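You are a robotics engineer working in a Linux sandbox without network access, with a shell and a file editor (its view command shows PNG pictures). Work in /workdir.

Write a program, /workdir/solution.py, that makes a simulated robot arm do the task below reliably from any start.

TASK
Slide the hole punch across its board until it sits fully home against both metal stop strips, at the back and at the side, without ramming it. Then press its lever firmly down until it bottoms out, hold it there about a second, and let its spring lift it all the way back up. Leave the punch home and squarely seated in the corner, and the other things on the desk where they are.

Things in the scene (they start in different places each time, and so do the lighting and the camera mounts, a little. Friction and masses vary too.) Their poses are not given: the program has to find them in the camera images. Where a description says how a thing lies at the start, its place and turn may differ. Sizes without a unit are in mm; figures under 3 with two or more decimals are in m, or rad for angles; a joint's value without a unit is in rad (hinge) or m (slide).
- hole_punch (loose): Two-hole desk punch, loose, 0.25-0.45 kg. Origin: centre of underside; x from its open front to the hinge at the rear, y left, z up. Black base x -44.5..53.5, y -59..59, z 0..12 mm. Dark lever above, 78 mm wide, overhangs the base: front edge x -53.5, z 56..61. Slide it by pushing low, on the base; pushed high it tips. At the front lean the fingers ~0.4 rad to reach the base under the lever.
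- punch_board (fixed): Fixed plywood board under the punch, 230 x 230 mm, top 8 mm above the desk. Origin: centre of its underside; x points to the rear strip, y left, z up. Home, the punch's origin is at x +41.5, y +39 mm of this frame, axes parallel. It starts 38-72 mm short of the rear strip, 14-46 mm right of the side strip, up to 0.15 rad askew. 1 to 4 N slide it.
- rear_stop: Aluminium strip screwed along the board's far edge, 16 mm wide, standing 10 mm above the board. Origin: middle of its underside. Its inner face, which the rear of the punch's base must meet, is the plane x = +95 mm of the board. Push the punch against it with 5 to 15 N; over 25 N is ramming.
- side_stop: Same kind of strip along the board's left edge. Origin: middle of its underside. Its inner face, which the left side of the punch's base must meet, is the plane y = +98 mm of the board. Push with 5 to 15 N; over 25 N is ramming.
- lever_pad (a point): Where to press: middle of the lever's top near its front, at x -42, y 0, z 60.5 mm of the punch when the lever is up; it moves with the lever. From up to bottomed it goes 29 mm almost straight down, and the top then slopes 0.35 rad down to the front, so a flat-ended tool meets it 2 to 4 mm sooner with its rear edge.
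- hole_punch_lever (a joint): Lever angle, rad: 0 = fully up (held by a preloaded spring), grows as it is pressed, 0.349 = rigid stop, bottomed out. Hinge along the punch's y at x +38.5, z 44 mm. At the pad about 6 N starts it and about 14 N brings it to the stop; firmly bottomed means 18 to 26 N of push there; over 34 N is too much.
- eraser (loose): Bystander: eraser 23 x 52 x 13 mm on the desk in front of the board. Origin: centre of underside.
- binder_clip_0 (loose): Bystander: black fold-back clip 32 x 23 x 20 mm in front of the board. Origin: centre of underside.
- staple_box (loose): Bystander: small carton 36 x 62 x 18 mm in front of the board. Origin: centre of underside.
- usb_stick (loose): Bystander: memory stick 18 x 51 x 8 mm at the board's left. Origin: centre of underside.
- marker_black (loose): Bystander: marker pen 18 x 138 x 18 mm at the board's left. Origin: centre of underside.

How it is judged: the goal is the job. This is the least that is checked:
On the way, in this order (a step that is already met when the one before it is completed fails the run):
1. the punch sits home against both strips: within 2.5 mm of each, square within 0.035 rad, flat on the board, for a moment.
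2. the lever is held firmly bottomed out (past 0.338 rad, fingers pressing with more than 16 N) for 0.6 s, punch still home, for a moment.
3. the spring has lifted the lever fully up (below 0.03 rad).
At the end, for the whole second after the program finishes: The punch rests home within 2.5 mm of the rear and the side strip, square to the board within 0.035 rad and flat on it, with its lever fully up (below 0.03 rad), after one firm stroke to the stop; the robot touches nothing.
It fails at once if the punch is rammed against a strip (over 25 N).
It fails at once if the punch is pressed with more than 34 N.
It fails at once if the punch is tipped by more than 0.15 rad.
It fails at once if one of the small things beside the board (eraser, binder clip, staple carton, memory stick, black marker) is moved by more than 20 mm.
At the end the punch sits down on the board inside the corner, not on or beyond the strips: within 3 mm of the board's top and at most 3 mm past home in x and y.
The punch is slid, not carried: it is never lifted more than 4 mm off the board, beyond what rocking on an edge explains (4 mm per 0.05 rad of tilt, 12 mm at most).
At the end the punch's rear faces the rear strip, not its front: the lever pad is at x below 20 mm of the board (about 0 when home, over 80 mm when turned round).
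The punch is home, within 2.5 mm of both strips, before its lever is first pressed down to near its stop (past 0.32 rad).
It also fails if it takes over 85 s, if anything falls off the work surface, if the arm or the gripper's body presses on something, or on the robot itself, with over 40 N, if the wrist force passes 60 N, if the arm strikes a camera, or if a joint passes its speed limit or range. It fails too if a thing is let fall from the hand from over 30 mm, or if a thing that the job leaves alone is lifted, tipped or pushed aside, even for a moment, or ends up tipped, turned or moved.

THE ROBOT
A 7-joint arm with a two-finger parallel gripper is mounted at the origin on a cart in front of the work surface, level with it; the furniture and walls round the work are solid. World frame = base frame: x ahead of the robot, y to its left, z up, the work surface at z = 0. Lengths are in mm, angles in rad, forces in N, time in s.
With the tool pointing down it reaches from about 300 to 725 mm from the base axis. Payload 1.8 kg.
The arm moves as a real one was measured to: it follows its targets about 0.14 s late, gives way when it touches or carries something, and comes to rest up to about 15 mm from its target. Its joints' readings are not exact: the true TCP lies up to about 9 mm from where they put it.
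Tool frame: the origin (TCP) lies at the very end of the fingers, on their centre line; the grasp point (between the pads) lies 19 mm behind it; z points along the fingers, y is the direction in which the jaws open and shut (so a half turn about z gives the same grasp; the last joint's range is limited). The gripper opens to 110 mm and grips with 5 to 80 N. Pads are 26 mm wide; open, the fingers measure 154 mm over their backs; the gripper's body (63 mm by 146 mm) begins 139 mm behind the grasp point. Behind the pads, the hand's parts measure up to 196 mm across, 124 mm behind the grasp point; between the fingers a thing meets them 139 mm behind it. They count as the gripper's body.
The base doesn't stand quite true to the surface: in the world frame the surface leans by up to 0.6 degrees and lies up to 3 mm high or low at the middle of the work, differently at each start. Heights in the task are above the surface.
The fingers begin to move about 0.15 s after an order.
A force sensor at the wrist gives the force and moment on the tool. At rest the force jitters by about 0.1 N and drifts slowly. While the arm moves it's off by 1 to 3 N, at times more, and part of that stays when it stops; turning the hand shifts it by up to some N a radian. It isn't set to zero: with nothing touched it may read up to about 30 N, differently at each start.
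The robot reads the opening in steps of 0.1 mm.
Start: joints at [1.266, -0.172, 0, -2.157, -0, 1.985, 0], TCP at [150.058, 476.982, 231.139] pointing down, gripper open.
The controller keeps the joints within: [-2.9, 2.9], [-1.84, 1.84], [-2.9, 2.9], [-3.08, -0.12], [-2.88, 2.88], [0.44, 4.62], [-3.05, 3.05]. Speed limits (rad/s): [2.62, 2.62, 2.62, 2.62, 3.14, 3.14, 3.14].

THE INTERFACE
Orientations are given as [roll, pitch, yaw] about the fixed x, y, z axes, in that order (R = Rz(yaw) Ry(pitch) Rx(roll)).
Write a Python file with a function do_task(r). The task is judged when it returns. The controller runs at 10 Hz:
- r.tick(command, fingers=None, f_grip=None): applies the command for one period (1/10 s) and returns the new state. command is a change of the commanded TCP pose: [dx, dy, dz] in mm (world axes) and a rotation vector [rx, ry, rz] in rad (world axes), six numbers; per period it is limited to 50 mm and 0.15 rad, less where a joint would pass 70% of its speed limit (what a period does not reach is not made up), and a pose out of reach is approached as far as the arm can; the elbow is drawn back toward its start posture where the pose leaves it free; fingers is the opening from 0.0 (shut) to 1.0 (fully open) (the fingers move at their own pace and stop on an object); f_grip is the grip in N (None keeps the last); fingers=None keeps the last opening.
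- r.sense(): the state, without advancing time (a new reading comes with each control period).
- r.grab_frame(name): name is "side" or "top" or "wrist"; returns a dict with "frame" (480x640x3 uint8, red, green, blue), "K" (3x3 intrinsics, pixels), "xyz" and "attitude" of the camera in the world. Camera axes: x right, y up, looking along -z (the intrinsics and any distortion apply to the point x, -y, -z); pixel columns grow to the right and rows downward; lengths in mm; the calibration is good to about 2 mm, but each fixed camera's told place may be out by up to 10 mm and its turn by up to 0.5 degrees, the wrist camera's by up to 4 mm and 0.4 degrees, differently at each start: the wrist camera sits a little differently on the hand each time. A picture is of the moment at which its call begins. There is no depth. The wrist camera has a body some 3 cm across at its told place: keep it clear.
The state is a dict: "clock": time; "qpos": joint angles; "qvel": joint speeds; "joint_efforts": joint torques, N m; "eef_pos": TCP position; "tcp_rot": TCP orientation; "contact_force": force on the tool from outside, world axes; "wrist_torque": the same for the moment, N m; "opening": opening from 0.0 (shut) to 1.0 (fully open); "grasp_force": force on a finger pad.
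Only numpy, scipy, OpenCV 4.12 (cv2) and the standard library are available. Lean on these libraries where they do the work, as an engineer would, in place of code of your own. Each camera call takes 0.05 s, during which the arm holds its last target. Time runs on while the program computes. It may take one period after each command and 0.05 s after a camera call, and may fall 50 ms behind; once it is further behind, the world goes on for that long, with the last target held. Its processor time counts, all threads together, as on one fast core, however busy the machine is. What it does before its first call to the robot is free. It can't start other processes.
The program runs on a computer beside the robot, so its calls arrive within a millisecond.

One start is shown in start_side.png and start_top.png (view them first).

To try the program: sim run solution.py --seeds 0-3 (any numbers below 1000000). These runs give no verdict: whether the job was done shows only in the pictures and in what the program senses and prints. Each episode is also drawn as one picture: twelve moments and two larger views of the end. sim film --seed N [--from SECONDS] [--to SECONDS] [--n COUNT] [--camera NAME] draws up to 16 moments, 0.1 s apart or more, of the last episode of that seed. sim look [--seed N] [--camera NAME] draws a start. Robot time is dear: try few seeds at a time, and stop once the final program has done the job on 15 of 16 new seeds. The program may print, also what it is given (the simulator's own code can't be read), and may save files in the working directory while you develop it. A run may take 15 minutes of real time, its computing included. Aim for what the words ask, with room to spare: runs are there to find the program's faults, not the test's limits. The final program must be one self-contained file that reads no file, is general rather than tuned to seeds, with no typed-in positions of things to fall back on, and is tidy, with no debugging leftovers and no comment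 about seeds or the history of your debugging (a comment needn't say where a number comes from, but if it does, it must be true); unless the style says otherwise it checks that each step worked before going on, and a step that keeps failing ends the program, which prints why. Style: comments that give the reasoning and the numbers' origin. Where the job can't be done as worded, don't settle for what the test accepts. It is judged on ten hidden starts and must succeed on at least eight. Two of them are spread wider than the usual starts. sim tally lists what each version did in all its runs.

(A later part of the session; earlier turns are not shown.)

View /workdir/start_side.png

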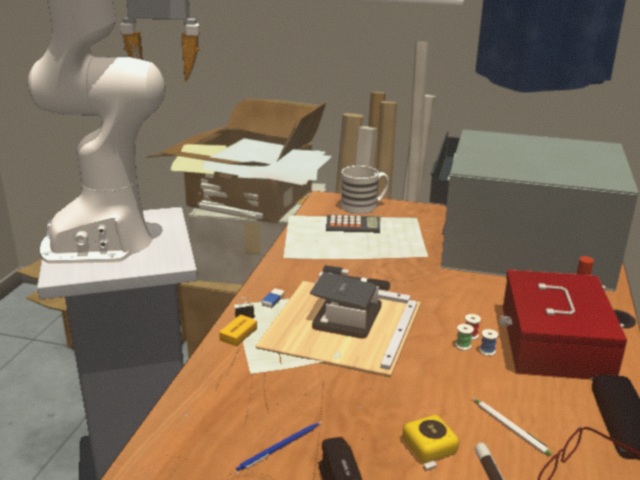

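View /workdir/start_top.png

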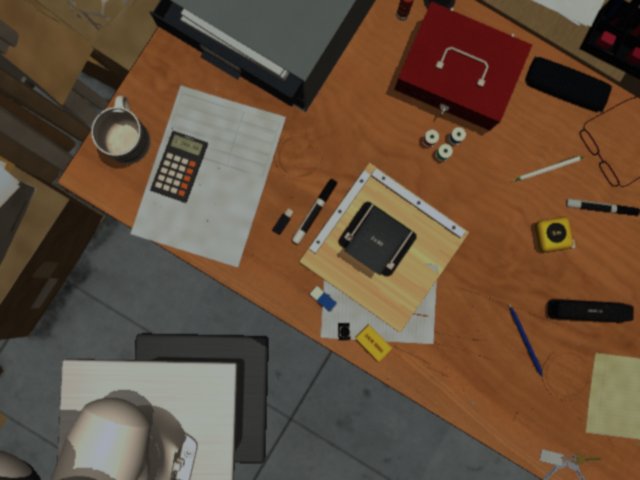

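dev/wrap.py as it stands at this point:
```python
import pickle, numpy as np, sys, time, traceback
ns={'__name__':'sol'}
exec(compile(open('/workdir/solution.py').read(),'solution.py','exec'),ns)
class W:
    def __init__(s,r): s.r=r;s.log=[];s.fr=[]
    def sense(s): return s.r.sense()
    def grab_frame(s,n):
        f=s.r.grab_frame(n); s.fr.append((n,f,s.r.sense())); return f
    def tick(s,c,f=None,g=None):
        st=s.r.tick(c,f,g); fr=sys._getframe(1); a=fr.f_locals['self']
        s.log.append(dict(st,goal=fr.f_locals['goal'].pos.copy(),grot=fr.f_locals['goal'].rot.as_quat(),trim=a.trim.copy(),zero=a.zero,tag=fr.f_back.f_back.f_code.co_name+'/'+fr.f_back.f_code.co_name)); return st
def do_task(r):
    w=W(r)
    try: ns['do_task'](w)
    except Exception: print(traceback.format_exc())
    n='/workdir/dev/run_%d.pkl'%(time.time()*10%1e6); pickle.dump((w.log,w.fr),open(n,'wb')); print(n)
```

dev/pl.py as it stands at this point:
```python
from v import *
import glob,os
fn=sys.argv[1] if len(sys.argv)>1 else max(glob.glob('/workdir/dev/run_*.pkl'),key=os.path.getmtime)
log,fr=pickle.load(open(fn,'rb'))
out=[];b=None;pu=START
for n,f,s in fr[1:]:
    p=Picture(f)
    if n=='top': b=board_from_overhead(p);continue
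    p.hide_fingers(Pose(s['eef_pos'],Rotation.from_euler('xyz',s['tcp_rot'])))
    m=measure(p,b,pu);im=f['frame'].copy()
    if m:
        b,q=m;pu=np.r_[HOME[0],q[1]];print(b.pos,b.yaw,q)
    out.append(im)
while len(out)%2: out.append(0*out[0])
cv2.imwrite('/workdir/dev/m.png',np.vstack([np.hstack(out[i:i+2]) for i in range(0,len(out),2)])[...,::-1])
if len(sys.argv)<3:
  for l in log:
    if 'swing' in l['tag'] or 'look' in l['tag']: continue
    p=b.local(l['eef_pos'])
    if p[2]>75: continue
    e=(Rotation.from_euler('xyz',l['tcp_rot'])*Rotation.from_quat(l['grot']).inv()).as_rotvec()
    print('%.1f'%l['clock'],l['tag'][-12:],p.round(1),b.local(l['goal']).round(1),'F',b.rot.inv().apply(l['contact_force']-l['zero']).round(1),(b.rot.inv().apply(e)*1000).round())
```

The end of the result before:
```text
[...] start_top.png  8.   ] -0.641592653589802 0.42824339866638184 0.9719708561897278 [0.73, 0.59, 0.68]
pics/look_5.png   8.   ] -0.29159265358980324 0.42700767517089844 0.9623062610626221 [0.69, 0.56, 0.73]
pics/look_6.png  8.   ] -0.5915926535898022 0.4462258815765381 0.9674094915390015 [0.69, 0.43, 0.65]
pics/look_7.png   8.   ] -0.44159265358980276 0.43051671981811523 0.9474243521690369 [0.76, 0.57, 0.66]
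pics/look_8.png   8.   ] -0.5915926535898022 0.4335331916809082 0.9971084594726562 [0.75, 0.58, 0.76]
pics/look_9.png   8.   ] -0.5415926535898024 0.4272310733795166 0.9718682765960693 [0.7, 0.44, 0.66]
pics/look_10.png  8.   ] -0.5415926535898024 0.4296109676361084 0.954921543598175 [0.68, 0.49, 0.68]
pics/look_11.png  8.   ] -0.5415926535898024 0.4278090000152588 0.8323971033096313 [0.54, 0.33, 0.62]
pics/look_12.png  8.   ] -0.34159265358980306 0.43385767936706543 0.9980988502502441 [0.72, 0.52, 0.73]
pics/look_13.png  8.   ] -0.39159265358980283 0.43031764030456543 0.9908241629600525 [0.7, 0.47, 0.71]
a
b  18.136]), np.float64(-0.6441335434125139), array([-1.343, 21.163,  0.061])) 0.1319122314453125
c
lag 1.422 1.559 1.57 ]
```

```bash
cd /workdir; sim run dev/wrap.py --seeds 1,2,5,6,7 | grep -v drawn; python3 dev/sum.py 5
```

View /workdir/dev/m.png

```text
seed 1: ran (51.74 s, 0.64 s of it while the program computed)
  peaks (forces smoothed over 0.04 s; joint_speed as a share of its limit): {'wrist_N': 22.28, 'joint_speed': 0.43}
  printed:
    5.4 s: gap 61.2 mm at the rear, 32.6 mm at the side, -0.025 rad askew
    18.3 s: push to the side strip ended at 11.4 N, +3.5 mm from the camera's estimate
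    22.1 s: gap 63.4 mm at the rear, -0.1 mm at the side, -0.002 rad askew
    35.0 s: push to the rear strip ended at 11.3 N, +3.9 mm from the camera's estimate
    38.8 s: gap -0.2 mm at the rear, 0.1 mm at the side, -0.002 rad askew
    48.9 s: held the lever 28.7 mm down with 20.8 N; it followed the fingers 28.4 mm back up
    50.3 s: gap -0.3 mm at the rear, 0.2 mm at the side, 0.000 rad askew
    Done: the punch is home, pressed once, and its lever is up.
    /workdir/dev/run_155562.pkl
seed 2: ran (49.53 s, 0.72 s of it while the program computed)
  peaks (forces smoothed over 0.04 s; joint_speed as a share of its limit): {'wrist_N': 23.7, 'joint_speed': 0.48}
  printed:
    5.7 s: gap 52.1 mm at the rear, 23.4 mm at the side, -0.136 rad askew
    16.6 s: push to the side strip ended at 11.2 N, +3.9 mm from the camera's estimate
    19.9 s: gap 57.0 mm at the rear, -0.1 mm at the side, -0.005 rad askew
    33.1 s: push to the rear strip ended at 11.6 N, +4.3 mm from the camera's estimate
    36.9 s: gap -0.2 mm at the rear, 0.3 mm at the side, 0.002 rad askew
    46.4 s: held the lever 28.7 mm down with 20.6 N; it followed the fingers 27.8 mm back up
    48.1 s: gap -0.3 mm at the rear, 0.1 mm at the side, 0.005 rad askew
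    Done: the punch is home, pressed once, and its lever is up.
    /workdir/dev/run_155598.pkl
seed 5: ran (49.83 s, 0.63 s of it while the program computed)
  peaks (forces smoothed over 0.04 s; joint_speed as a share of its limit): {'wrist_N': 23.12, 'joint_speed': 0.44}
  printed:
    5.6 s: gap 70.5 mm at the rear, 34.4 mm at the side, -0.137 rad askew
    16.1 s: push to the side strip ended at 11.5 N, -2.3 mm from the camera's estimate
    19.9 s: gap 74.6 mm at the rear, 0.2 mm at the side, -0.001 rad askew
    33.3 s: push to the rear strip ended at 11.1 N, -1.6 mm from the camera's estimate
    37.1 s: gap 0.0 mm at the rear, 0.4 mm at the side, 0.001 rad askew
    46.7 s: held the lever 28.6 mm down with 20.5 N; it followed the fingers 28.1 mm back up
    48.4 s: gap 0.0 mm at the rear, 0.1 mm at the side, 0.000 rad askew
    Done: the punch is home, pressed once, and its lever is up.
    /workdir/dev/run_155582.pkl
seed 6: ran (48.26 s, 0.66 s of it while the program computed)
  peaks (forces smoothed over 0.04 s; joint_speed as a share of its limit): {'wrist_N': 22.64, 'joint_speed': 0.45}
  printed:
    5.6 s: gap 38.7 mm at the rear, 26.2 mm at the side, -0.052 rad askew
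    16.0 s: push to the side strip ended at 11.4 N, +2.4 mm from the camera's estimate
    19.4 s: gap 39.5 mm at the rear, 0.0 mm at the side, -0.002 rad askew
    31.7 s: push to the rear strip ended at 11.4 N, +2.7 mm from the camera's estimate
    35.5 s: gap 0.0 mm at the rear, 0.2 mm at the side, 0.001 rad askew
    45.4 s: held the lever 28.5 mm down with 20.7 N; it followed the fingers 27.7 mm back up
    46.8 s: gap 0.1 mm at the rear, 0.2 mm at the side, 0.003 rad askew
    Done: the punch is home, pressed once, and its lever is up.
    /workdir/dev/run_155592.pkl
seed 7: ran (46.88 s, 0.68 s of it while the program computed)
  peaks (forces smoothed over 0.04 s; joint_speed as a share of its limit): {'wrist_N': 23.5, 'joint_speed': 0.49}
  printed:
    5.1 s: gap 61.6 mm at the rear, 19.2 mm at the side, 0.097 rad askew
    14.1 s: push to the side strip ended at 11.4 N, +1.8 mm from the camera's estimate
    17.4 s: gap 61.0 mm at the rear, 1.4 mm at the side, 0.004 rad askew
    30.6 s: push to the rear strip ended at 11.8 N, +2.2 mm from the camera's estimate
    34.4 s: gap -0.0 mm at the rear, 0.3 mm at the side, -0.000 rad askew
    44.0 s: held the lever 28.5 mm down with 21.0 N; it followed the fingers 28.8 mm back up
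    45.4 s: gap 0.0 mm at the rear, 0.5 mm at the side, 0.001 rad askew
    Done: the punch is home, pressed once, and its lever is up.
    /workdir/dev/run_156000.pkl
5 run
155562.pkl [ 380. -389.   13.] dtop [  9. -17.   5.] yaw -0.31 q4 -2.87 q7 -2.33 frames 6
   touch at [-18.1 -76.2  -0.5] from 19.5
   slide dz [ 2.9  2.6  1.3 -2.4 -2.9 -1.6  0.4  0.3  0.3  0.2  0.3  0.3  0.3  0.3  0.3  0.3  0.2] 
     Fz [-0. -0.  1.  0.  1. -1. -1. -1. -0. -0. -0. -0. -1. -1. -1. -1. -1.] Fend [  0.1 -11.4  -0.5] midF [ 0.1 -1.1 -0.3]
   touch at [-91.   42.7   0.5] from 19.5
   slide dz [ 0.2  4.2  1.9 -0.8 -0.4 -0.2  0.   0.  -0.  -0.1 -0.1 -0.3 -0.3 -0.2 -0.2 -0.1] 
     Fz [-0.  0. -0.  2.  1. -0.  0.  0. -0. -0.  0.  2.  2.  3.  3.  3.] Fend [-11.3  -1.9   2.6] midF [-1.5 -0.6  0.3]
   press [ 3.  38.3 30.2] [-7.1  1.3 21.1] t>18: 12 x range 2.1 4.1
155582.pkl [ 463. -368.   11.] dtop [11. -1.  3.] yaw -0.55 q4 -2.78 q7 -1.99 frames 6
   touch at [-31.1 -82.1  -0.1] from 18.4
   slide dz [-3.4 -2.7 -0.9  1.1  0.9 -0.1 -0.2 -0.1 -0.1 -0.1 -0.1 -0.1 -0.1] 
     Fz [ 3.  0. -0.  0.  0.  0.  1.  0.  0.  0.  0.  0.  0.] Fend [ -2.1 -11.7   0.2] midF [-0.  -1.4  0.4]
   touch at [-102.6   33.     2.5] from 19.6
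   slide dz [ 2.9  3.3  0.4 -0.7 -0.5 -0.3 -0.1  0.   0.  -0.  -0.  -0.1 -0.4 -0.4 -0.4 -0.3 -0.2 -0.1] 
     Fz [ 0. -0. -0.  0. -0.  0. -0. -0. -0.  0.  1.  1.  1.  3.  3.  3.  3.  3.] Fend [-11.3  -2.4   2.3] midF [-1.2 -0.4 -0. ]
   press [-2.6 39.  32. ] [-11.    1.   20.5] t>18: 12 x range -3.7 7.4
155592.pkl [ 427. -382.   18.] dtop [ 5. -2. 10.] yaw -0.51 q4 -2.74 q7 -2.09 frames 6
   touch at [  5.8 -72.2  -3.2] from 18.3
   slide dz [-3.3 -2.7 -0.6  0.9  0.6  0.  -0.  -0.   0.   0.   0.   0.   0. ] 
     Fz [ 3.  0. -0.  0.  1.  0. -0.  0. -0. -0. -0. -0. -0.] Fend [ -0.5 -11.3  -0.2] midF [-0.1 -1.1  0.4]
   touch at [-69.4  38.3  -1.7] from 19.3
   slide dz [ 1.9  3.9  1.1 -0.5 -0.5 -0.3 -0.1 -0.1 -0.1 -0.5 -0.4 -0.4 -0.3 -0.2 -0.2] 
     Fz [-0. -0. -0.  1.  0. -0.  0. -0.  0.  2.  2.  3.  3.  3.  3.] Fend [-11.4  -1.9   2.8] midF [-1.  -0.4  0.1]
   press [-1.3 38.8 27.8] [-8.9  1.5 20.9] t>18: 12 x range -2.3 6.1
155598.pkl [ 470. -394.   12.] dtop [-2. -9.  4.] yaw -0.62 q4 -2.68 q7 -1.90 frames 6
   touch at [-12.6 -70.9  -0.7] from 18.9
   slide dz [-3.3 -2.6 -0.7  0.8  0.8  0.2 -0.1 -0.1 -0.1 -0.1 -0.  -0.  -0.1] 
     Fz [ 3. -0. -0.  0.  1.  0.  1.  0.  0. -0. -0. -0. -0.] Fend [  0.5 -11.4  -0.2] midF [-0.1 -0.8  0.4]
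   touch at [-91.2  39.    1.6] from 19.6
   slide dz [ 3.4  3.4  0.2 -0.  -0.4 -0.3 -0.2 -0.1 -0.  -0.  -0.  -0.3 -0.3 -0.2 -0.1 -0.   0. ] 
     Fz [-0. -0. -0. -0. -0.  0.  0. -0.  0. -1. -0.  1.  2.  3.  3.  3.  3.] Fend [-11.4  -1.1   2.5] midF [-0.8 -0.2  0. ]
   press [-3.2 39.  31.2] [-12.2   0.6  20.7] t>18: 12 x range -4.5 8.2
156000.pkl [ 464. -291.   16.] dtop [ 3. -4.  8.] yaw -0.57 q4 -2.86 q7 -1.83 frames 6
   touch at [ -9.5 -65.1  -2.8] from 18.2
   slide dz [-3.5 -2.8 -1.9  0.1  0.7  0.7  0.6  0.6  0.6  0.5  0.6] 
     Fz [ 4. -0. -0. -1. -1. -0. -0.  0.  2.  2.  2.] Fend [ -1.8 -11.4   1.6] midF [ 0.  -1.1 -0.5]
   touch at [-90.1  39.   -0.4] from 18.7
   slide dz [ 2.6  3.4 -0.  -0.7 -0.6 -0.3 -0.2 -0.   0.   0.  -0.  -0.2 -0.2 -0.1 -0.   0.1  0.1] 
     Fz [-0. -0. -0.  2.  1.  0.  0.  0. -0.  0.  1.  2.  3.  3.  3.  3.  3.] Fend [-11.5  -1.7   2.5] midF [-1.7 -0.5  0.3]
   press [-0.2 38.6 29.5] [-10.2   0.6  21.3] t>18: 12 x range -1.3 9.9
```

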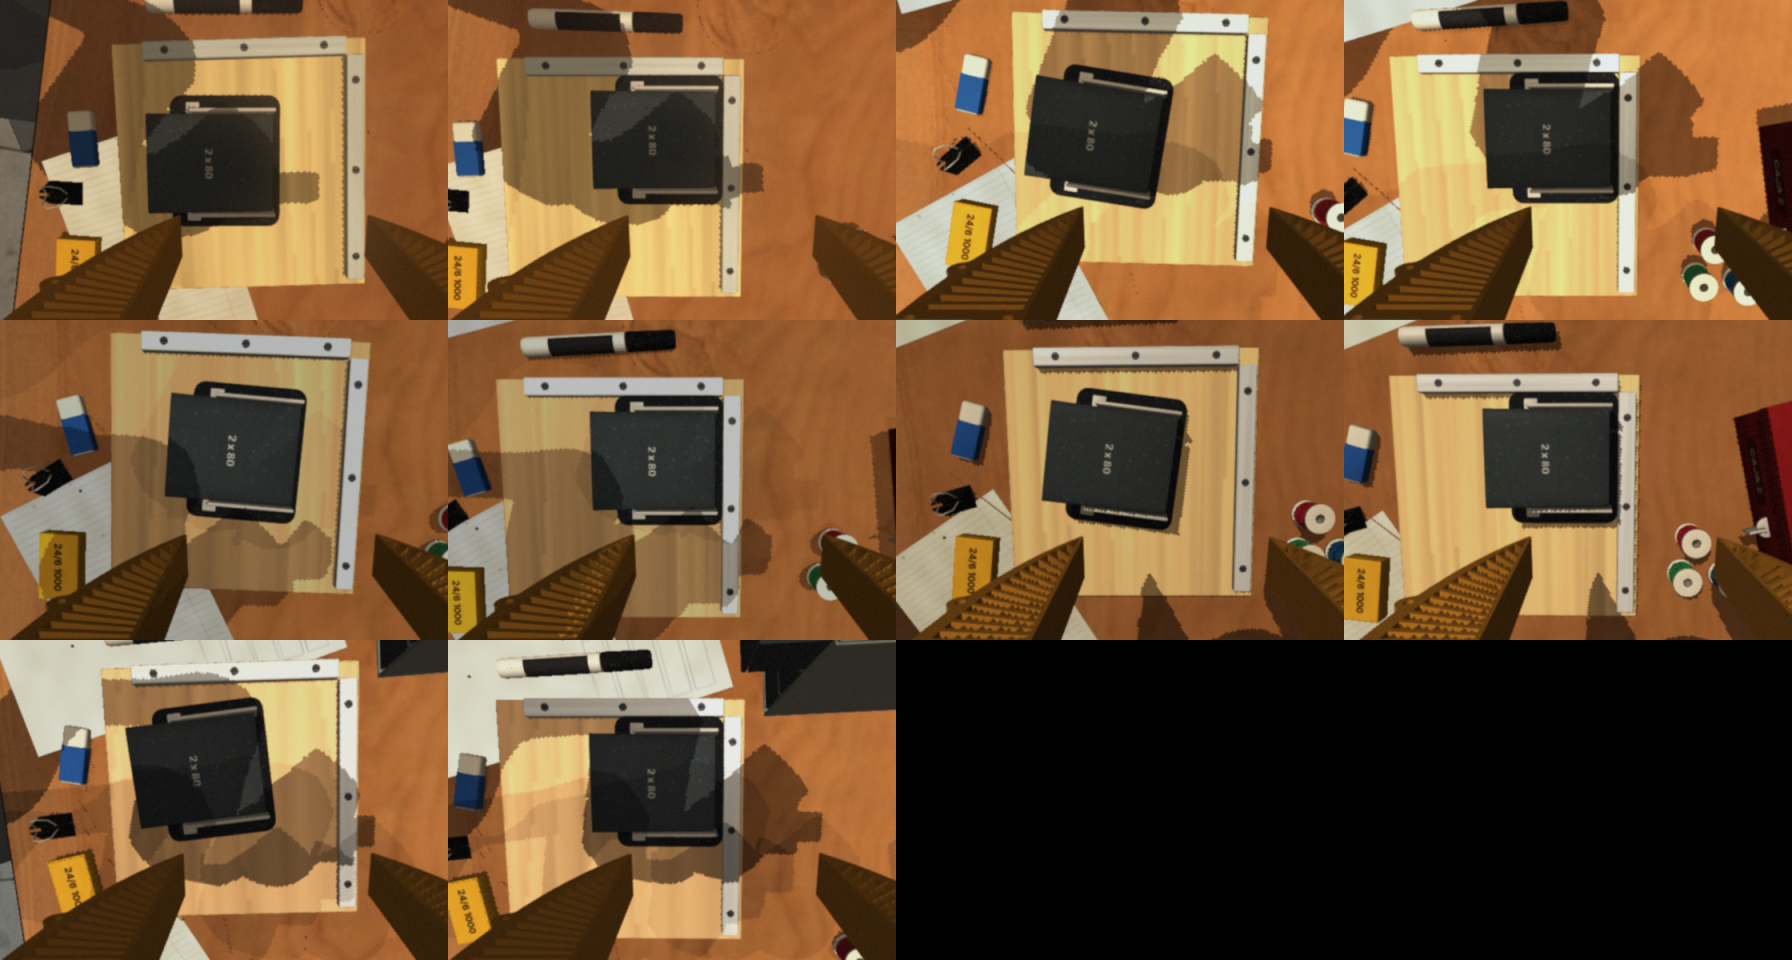

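```bash
cd /workdir; python3 dev/pl.py dev/run_155582.pkl | tr -s ' ' | awk '($1>15.9 && $1<17.1)||($1>21.5&&$1<27.5)||($1>33.1&&$1<34.3)'; sim film --seed 5 --from 22 --to 46 --n 12 --camera side
```

```text
16.0 push/slide [-29.1 -35.7 4.2] [-27.1 1.6 4.2] F [ -2.1 -11.7 0.4] [-5. 0. -0.]
16.1 push/slide [-29.1 -35.7 4.2] [-27.1 1.6 4.2] F [ -2.2 -11.5 0.5] [-5. 0. -0.]
16.2 seat/push [-29.1 -36.5 4.2] [-25.5 -30.1 5.7] F [-0.9 -4. -0.3] [-5. 0. -1.]
16.3 seat/push [-28.2 -38.2 5.4] [-23.9 -61.7 7.2] F [ 0.7 2.3 -0.8] [-1. -2. -5.]
16.4 seat/push [-27. -48.8 9.3] [-23.9 -61.7 7.2] F [0.7 0.3 0. ] [ 4. -5. -6.]
16.5 seat/push [-26.4 -62.3 13.2] [-23.9 -61.7 7.2] F [-0.1 -0.8 1. ] [ 4. -9. -10.]
16.6 push/glide [-26.6 -69.4 15.2] [-23.9 -61.7 15.4] F [-0.3 -1. -0.9] [ 4. -9. -13.]
16.7 push/glide [-26.4 -69.6 17.4] [-23.9 -61.7 36.6] F [-0.7 -0.3 -0.7] [ 6. -5. -12.]
16.8 push/glide [-24.4 -67.4 24.3] [-23.9 -61.7 62.9] F [-1.3 -0.9 -0.8] [11. 2. -7.]
16.9 push/glide [-21.2 -65.8 40.3] [-23.9 -61.7 84.1] F [ 0.5 0. -1.4] [16. 6. -3.]
17.0 push/glide [-18. -65.3 62.7] [-23.9 -61.7 92.2] F [1.6 1.5 2.7] [19. 3. 1.]
21.6 push/settle [-112.1 30.7 28.1] [-99.9 32.7 23.3] F [-0.2 -0.2 -0.2] [-16. -9. -5.]
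21.7 push/settle [-108.9 31.4 28.6] [-99.9 32.7 23.3] F [ 0.4 -0.5 0.1] [-11. -11. -12.]
21.8 push/settle [-104.5 32.4 29.6] [-99.9 32.7 23.3] F [0.9 0.8 0.6] [ -6. -15. -14.]
21.9 push/settle [-100.7 33. 29.5] [-99.9 32.7 23.3] F [ 0.6 -0.2 0.9] [ -3. -16. -12.]
22.0 push/settle [-98.1 33.2 27.9] [-99.9 32.7 23.3] F [ 0.5 -0.6 0.7] [ -1. -15. -9.]
22.1 push/settle [-97. 32.9 25.5] [-99.9 32.7 23.3] F [ 0.1 0.4 -0.3] [ 0. -10. -6.]
22.2 push/settle [-96.9 32.6 23.1] [-99.9 32.7 23.3] F [0.8 0. 0.1] [ 1. -4. -3.]
22.3 push/settle [-97.3 32.4 21.3] [-99.9 32.7 23.3] F [ 0.6 -0.1 0.1] [ 1. -0. -1.]
22.4 push/settle [-97.9 32.3 20.6] [-99.9 32.7 23.3] F [ 0.2 -0.1 0.3] [ 1. 2. -0.]
22.5 push/settle [-98.2 32.4 20.4] [-99.9 32.7 23.3] F [ 0.4 -0.5 0.2] [1. 3. 0.]
22.6 push/settle [-98.2 32.6 20.4] [-99.9 32.7 23.3] F [ 0.5 -0.4 0.2] [1. 3. 1.]
22.7 push/settle [-98.2 32.7 20.3] [-99.9 32.7 23.3] F [ 0.3 -0.2 0.5] [1. 3. 1.]
22.8 push/settle [-98.2 32.8 20.4] [-99.9 32.7 23.3] F [ 0.5 -0.1 0.2] [1. 3. 1.]
22.9 push/settle [-98.2 32.7 20.4] [-99.9 32.7 23.3] F [ 0.3 -0.3 0.3] [1. 3. 1.]
23.0 push/settle [-98.2 32.7 20.4] [-99.9 32.7 23.3] F [ 0.3 -0.2 0.3] [1. 3. 1.]
23.1 push/settle [-98.2 32.6 20.4] [-99.9 32.7 23.3] F [ 0.2 -0.2 0.2] [1. 3. 1.]
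23.2 push/settle [-98.2 32.5 20.4] [-99.9 32.7 23.3] F [ 0.3 -0.3 0.2] [1. 3. 0.]
23.3 push/settle [-98.2 32.5 20.4] [-99.9 32.7 23.3] F [ 0.4 -0.2 -0. ] [1. 3. 0.]
23.4 push/settle [-98.2 32.5 20.4] [-99.9 32.7 23.3] F [ 0.4 -0.3 0.1] [1. 3. 0.]
23.5 down/advance [-98.2 32.6 20.5] [-99.9 32.7 21.8] F [-0.1 0. 0.2] [1. 3. 0.]
23.6 down/advance [-98.1 32.6 20.5] [-99.9 32.7 20.3] F [ 0. -0.1 -0.1] [1. 3. 1.]
23.7 down/advance [-98.1 32.7 20.5] [-99.9 32.7 18.8] F [-0. -0.3 -0. ] [1. 3. 1.]
23.8 down/advance [-98.1 32.8 20.5] [-99.9 32.7 17.3] F [-0.1 0. 0.2] [1. 3. 1.]
23.9 down/advance [-98.6 32.9 20.1] [-99.9 32.7 15.8] F [-0. -0.1 -0. ] [1. 4. 1.]
24.0 down/advance [-99.6 33. 19.4] [-99.9 32.7 14.3] F [ 0.1 -0.7 0.3] [1. 5. 1.]
24.1 down/advance [-100.5 33. 18.7] [-99.9 32.7 12.8] F [ 0.5 -0.7 -0.1] [1. 4. 1.]
24.2 down/advance [-101.2 33.1 18. ] [-99.9 32.7 11.3] F [-0.3 -0.3 -0.1] [ 1. 2. -0.]
24.3 down/advance [-101.7 33.2 17.4] [-99.9 32.7 9.8] F [-0.1 0. -0. ] [ 1. 1. -1.]
24.4 down/advance [-102.1 33.3 17. ] [-99.9 32.7 8.3] F [-0.1 0.2 0.1] [ 1. -1. -1.]
24.5 down/advance [-102.1 33.3 16.8] [-99.9 32.7 6.8] F [-0.1 -0. 0.1] [ 1. -3. -1.]
24.6 down/advance [-101.9 33.2 16.1] [-99.9 32.7 5.3] F [ 0.2 0. -0.1] [ 1. -3. -0.]
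24.7 down/advance [-101.9 33.1 14.9] [-99.9 32.7 3.8] F [ 0.2 -0.3 -0.4] [ 1. -3. -0.]
24.8 down/advance [-102.2 33. 13.2] [-99.9 32.7 2.3] F [0.3 0.2 0. ] [ 0. -3. -0.]
24.9 down/advance [-102.5 32.9 11.3] [-99.9 32.7 0.8] F [ 0.1 0. -0.1] [ 0. -1. -0.]
25.0 down/advance [-102.8 32.8 9.6] [-99.9 32.7 -0.7] F [ 0.2 -0.1 0.2] [-0. -1. -0.]
25.1 down/advance [-103. 32.7 7.9] [-99.9 32.7 -2.2] F [ 0.5 -0. 0.7] [-0. -0. -0.]
25.2 down/advance [-103. 32.6 6.3] [-99.9 32.7 -3.7] F [ 0.3 -0.2 -0. ] [-0. 0. -0.]
25.3 down/advance [-103. 32.5 4.7] [-99.9 32.7 -5.2] F [0. 0.1 0.2] [-0. 0. -0.]
25.4 down/advance [-102.6 32.4 3.6] [-99.9 32.7 -6.7] F [-1.5 0.4 2.6] [-0. -0. -0.]
25.5 down/advance [-102.3 32.4 3.4] [-99.9 32.7 -8.2] F [-2.3 0.3 3.9] [ 0. -0. 0.]
25.6 down/advance [-102.1 32.4 3.4] [-99.9 32.7 -9.7] F [-2.6 0. 4.4] [ 0. -1. 0.]
25.7 push/glide [-102. 32.4 3.2] [-99.9 32.7 -8.3] F [-3.4 0.6 5.6] [ 1. -0. 1.]
25.8 push/glide [-101.6 32.4 3.5] [-99.9 32.7 -4.6] F [-2.4 -0.1 3.9] [ 1. -1. 1.]
25.9 push/glide [-100.1 32.3 4.4] [-99.9 32.7 0. ] F [-1. 0.2 0.7] [ 0. -3. 1.]
26.0 push/glide [-97.7 32.1 5.9] [-99.9 32.7 3.7] F [-0.1 -0.4 0.3] [ 0. -7. 1.]
26.1 push/glide [-95.8 32.2 7.2] [-99.9 32.7 5.2] F [-0.6 -0.2 0.2] [ 1. -8. 1.]
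26.2 lide/advance [-94.8 32.4 8. ] [-98.9 32.7 5.2] F [ 0. -0. 0.2] [ 1. -7. 1.]
26.3 lide/advance [-94.3 32.5 8.5] [-98.5 32.8 5.2] F [-0.1 0. 0.1] [ 2. -6. 1.]
26.4 lide/advance [-94.2 32.8 8.6] [-98.2 32.8 5.2] F [ 0.2 0.1 -0.3] [ 2. -5. 2.]
26.5 lide/advance [-94.3 32.9 8.5] [-97.9 32.8 5.2] F [ 0.2 0.1 -0.3] [ 2. -4. 3.]
26.6 lide/advance [-94.4 33. 8.4] [-97.6 32.8 5.2] F [-0.1 0.1 -0.2] [ 1. -3. 6.]
26.7 lide/advance [-94.4 33.1 8.1] [-97.2 32.8 5.2] F [-0. -0.5 0.1] [-0. -2. 8.]
26.8 lide/advance [-94.4 33.2 7.3] [-96.9 32.9 5.2] F [-0.2 -0.4 0.2] [-0. -1. 8.]
26.9 lide/advance [-94.3 33.3 6.4] [-96. 32.9 5.2] F [-0.1 0.3 0.3] [-0. 1. 7.]
27.0 lide/advance [-93.8 33.3 5.5] [-94. 33. 5.2] F [ 0.2 0.2 -0.2] [-0. 2. 5.]
27.1 lide/advance [-92.5 33.3 5.1] [-91.8 33.2 5.2] F [ 0.2 -0.2 0.3] [-0. 2. 3.]
27.2 lide/advance [-90.8 33.3 4.7] [-89.6 33.3 5.2] F [-1.1 0.4 0.9] [0. 2. 1.]
27.3 lide/advance [-89.5 33.3 4.4] [-87.4 33.4 5.2] F [-1.6 0.1 1.1] [0. 3. 0.]
27.4 lide/advance [-88. 33.3 4.5] [-85.2 33.6 5.2] F [-1.3 0.2 0.4] [ 0. 3. -0.]
33.2 push/slide [-15.8 38.3 5. ] [14.8 39.7 5.2] F [-11. -2.7 2.3] [-1. 9. -1.]
33.3 push/slide [-15.8 38.3 5. ] [14.8 39.7 5.2] F [-11.1 -2.8 2.4] [-1. 9. -1.]
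33.4 seat/push [-16. 38.3 4.8] [-13.5 41.2 6.7] F [-10. -3.8 4.2] [-1. 8. -1.]
33.5 seat/push [-16.9 38.7 4.5] [-41.8 42.6 8.2] F [-2. -2.8 0.9] [-3. -9. -0.]
33.6 seat/push [-19.9 41.8 6.1] [-41.8 42.6 8.2] F [ 0.9 -0.4 0.7] [ -5. -39. 2.]
33.7 seat/push [-26.1 46.5 7.2] [-41.8 42.6 8.2] F [-0.3 0.5 0.1] [ -5. -49. 5.]
33.8 push/glide [-29.8 48.5 9.5] [-41.8 42.6 16.3] F [-0.3 -0.6 -0.4] [ -4. -51. 7.]
33.9 push/glide [-32.1 48.8 14.6] [-41.8 42.6 37.5] F [ 0.7 -1.2 -1.4] [ -3. -46. 7.]
34.0 push/glide [-36.3 49.4 25.5] [-41.8 42.6 63.8] F [-0.2 -1.2 0.7] [ -1. -32. 7.]
34.1 push/glide [-37.6 49.9 46.4] [-41.8 42.6 85. ] F [-1.3 0.6 -0.5] [ 1. -25. 6.]
34.2 push/glide [-36.7 50.3 72.4] [-41.8 42.6 93.2] F [-0.3 0.2 2.2] [ 3. -29. 6.]
picture: /workdir/pics/part_0_5.png
```

View /workdir/pics/part_0_5.png

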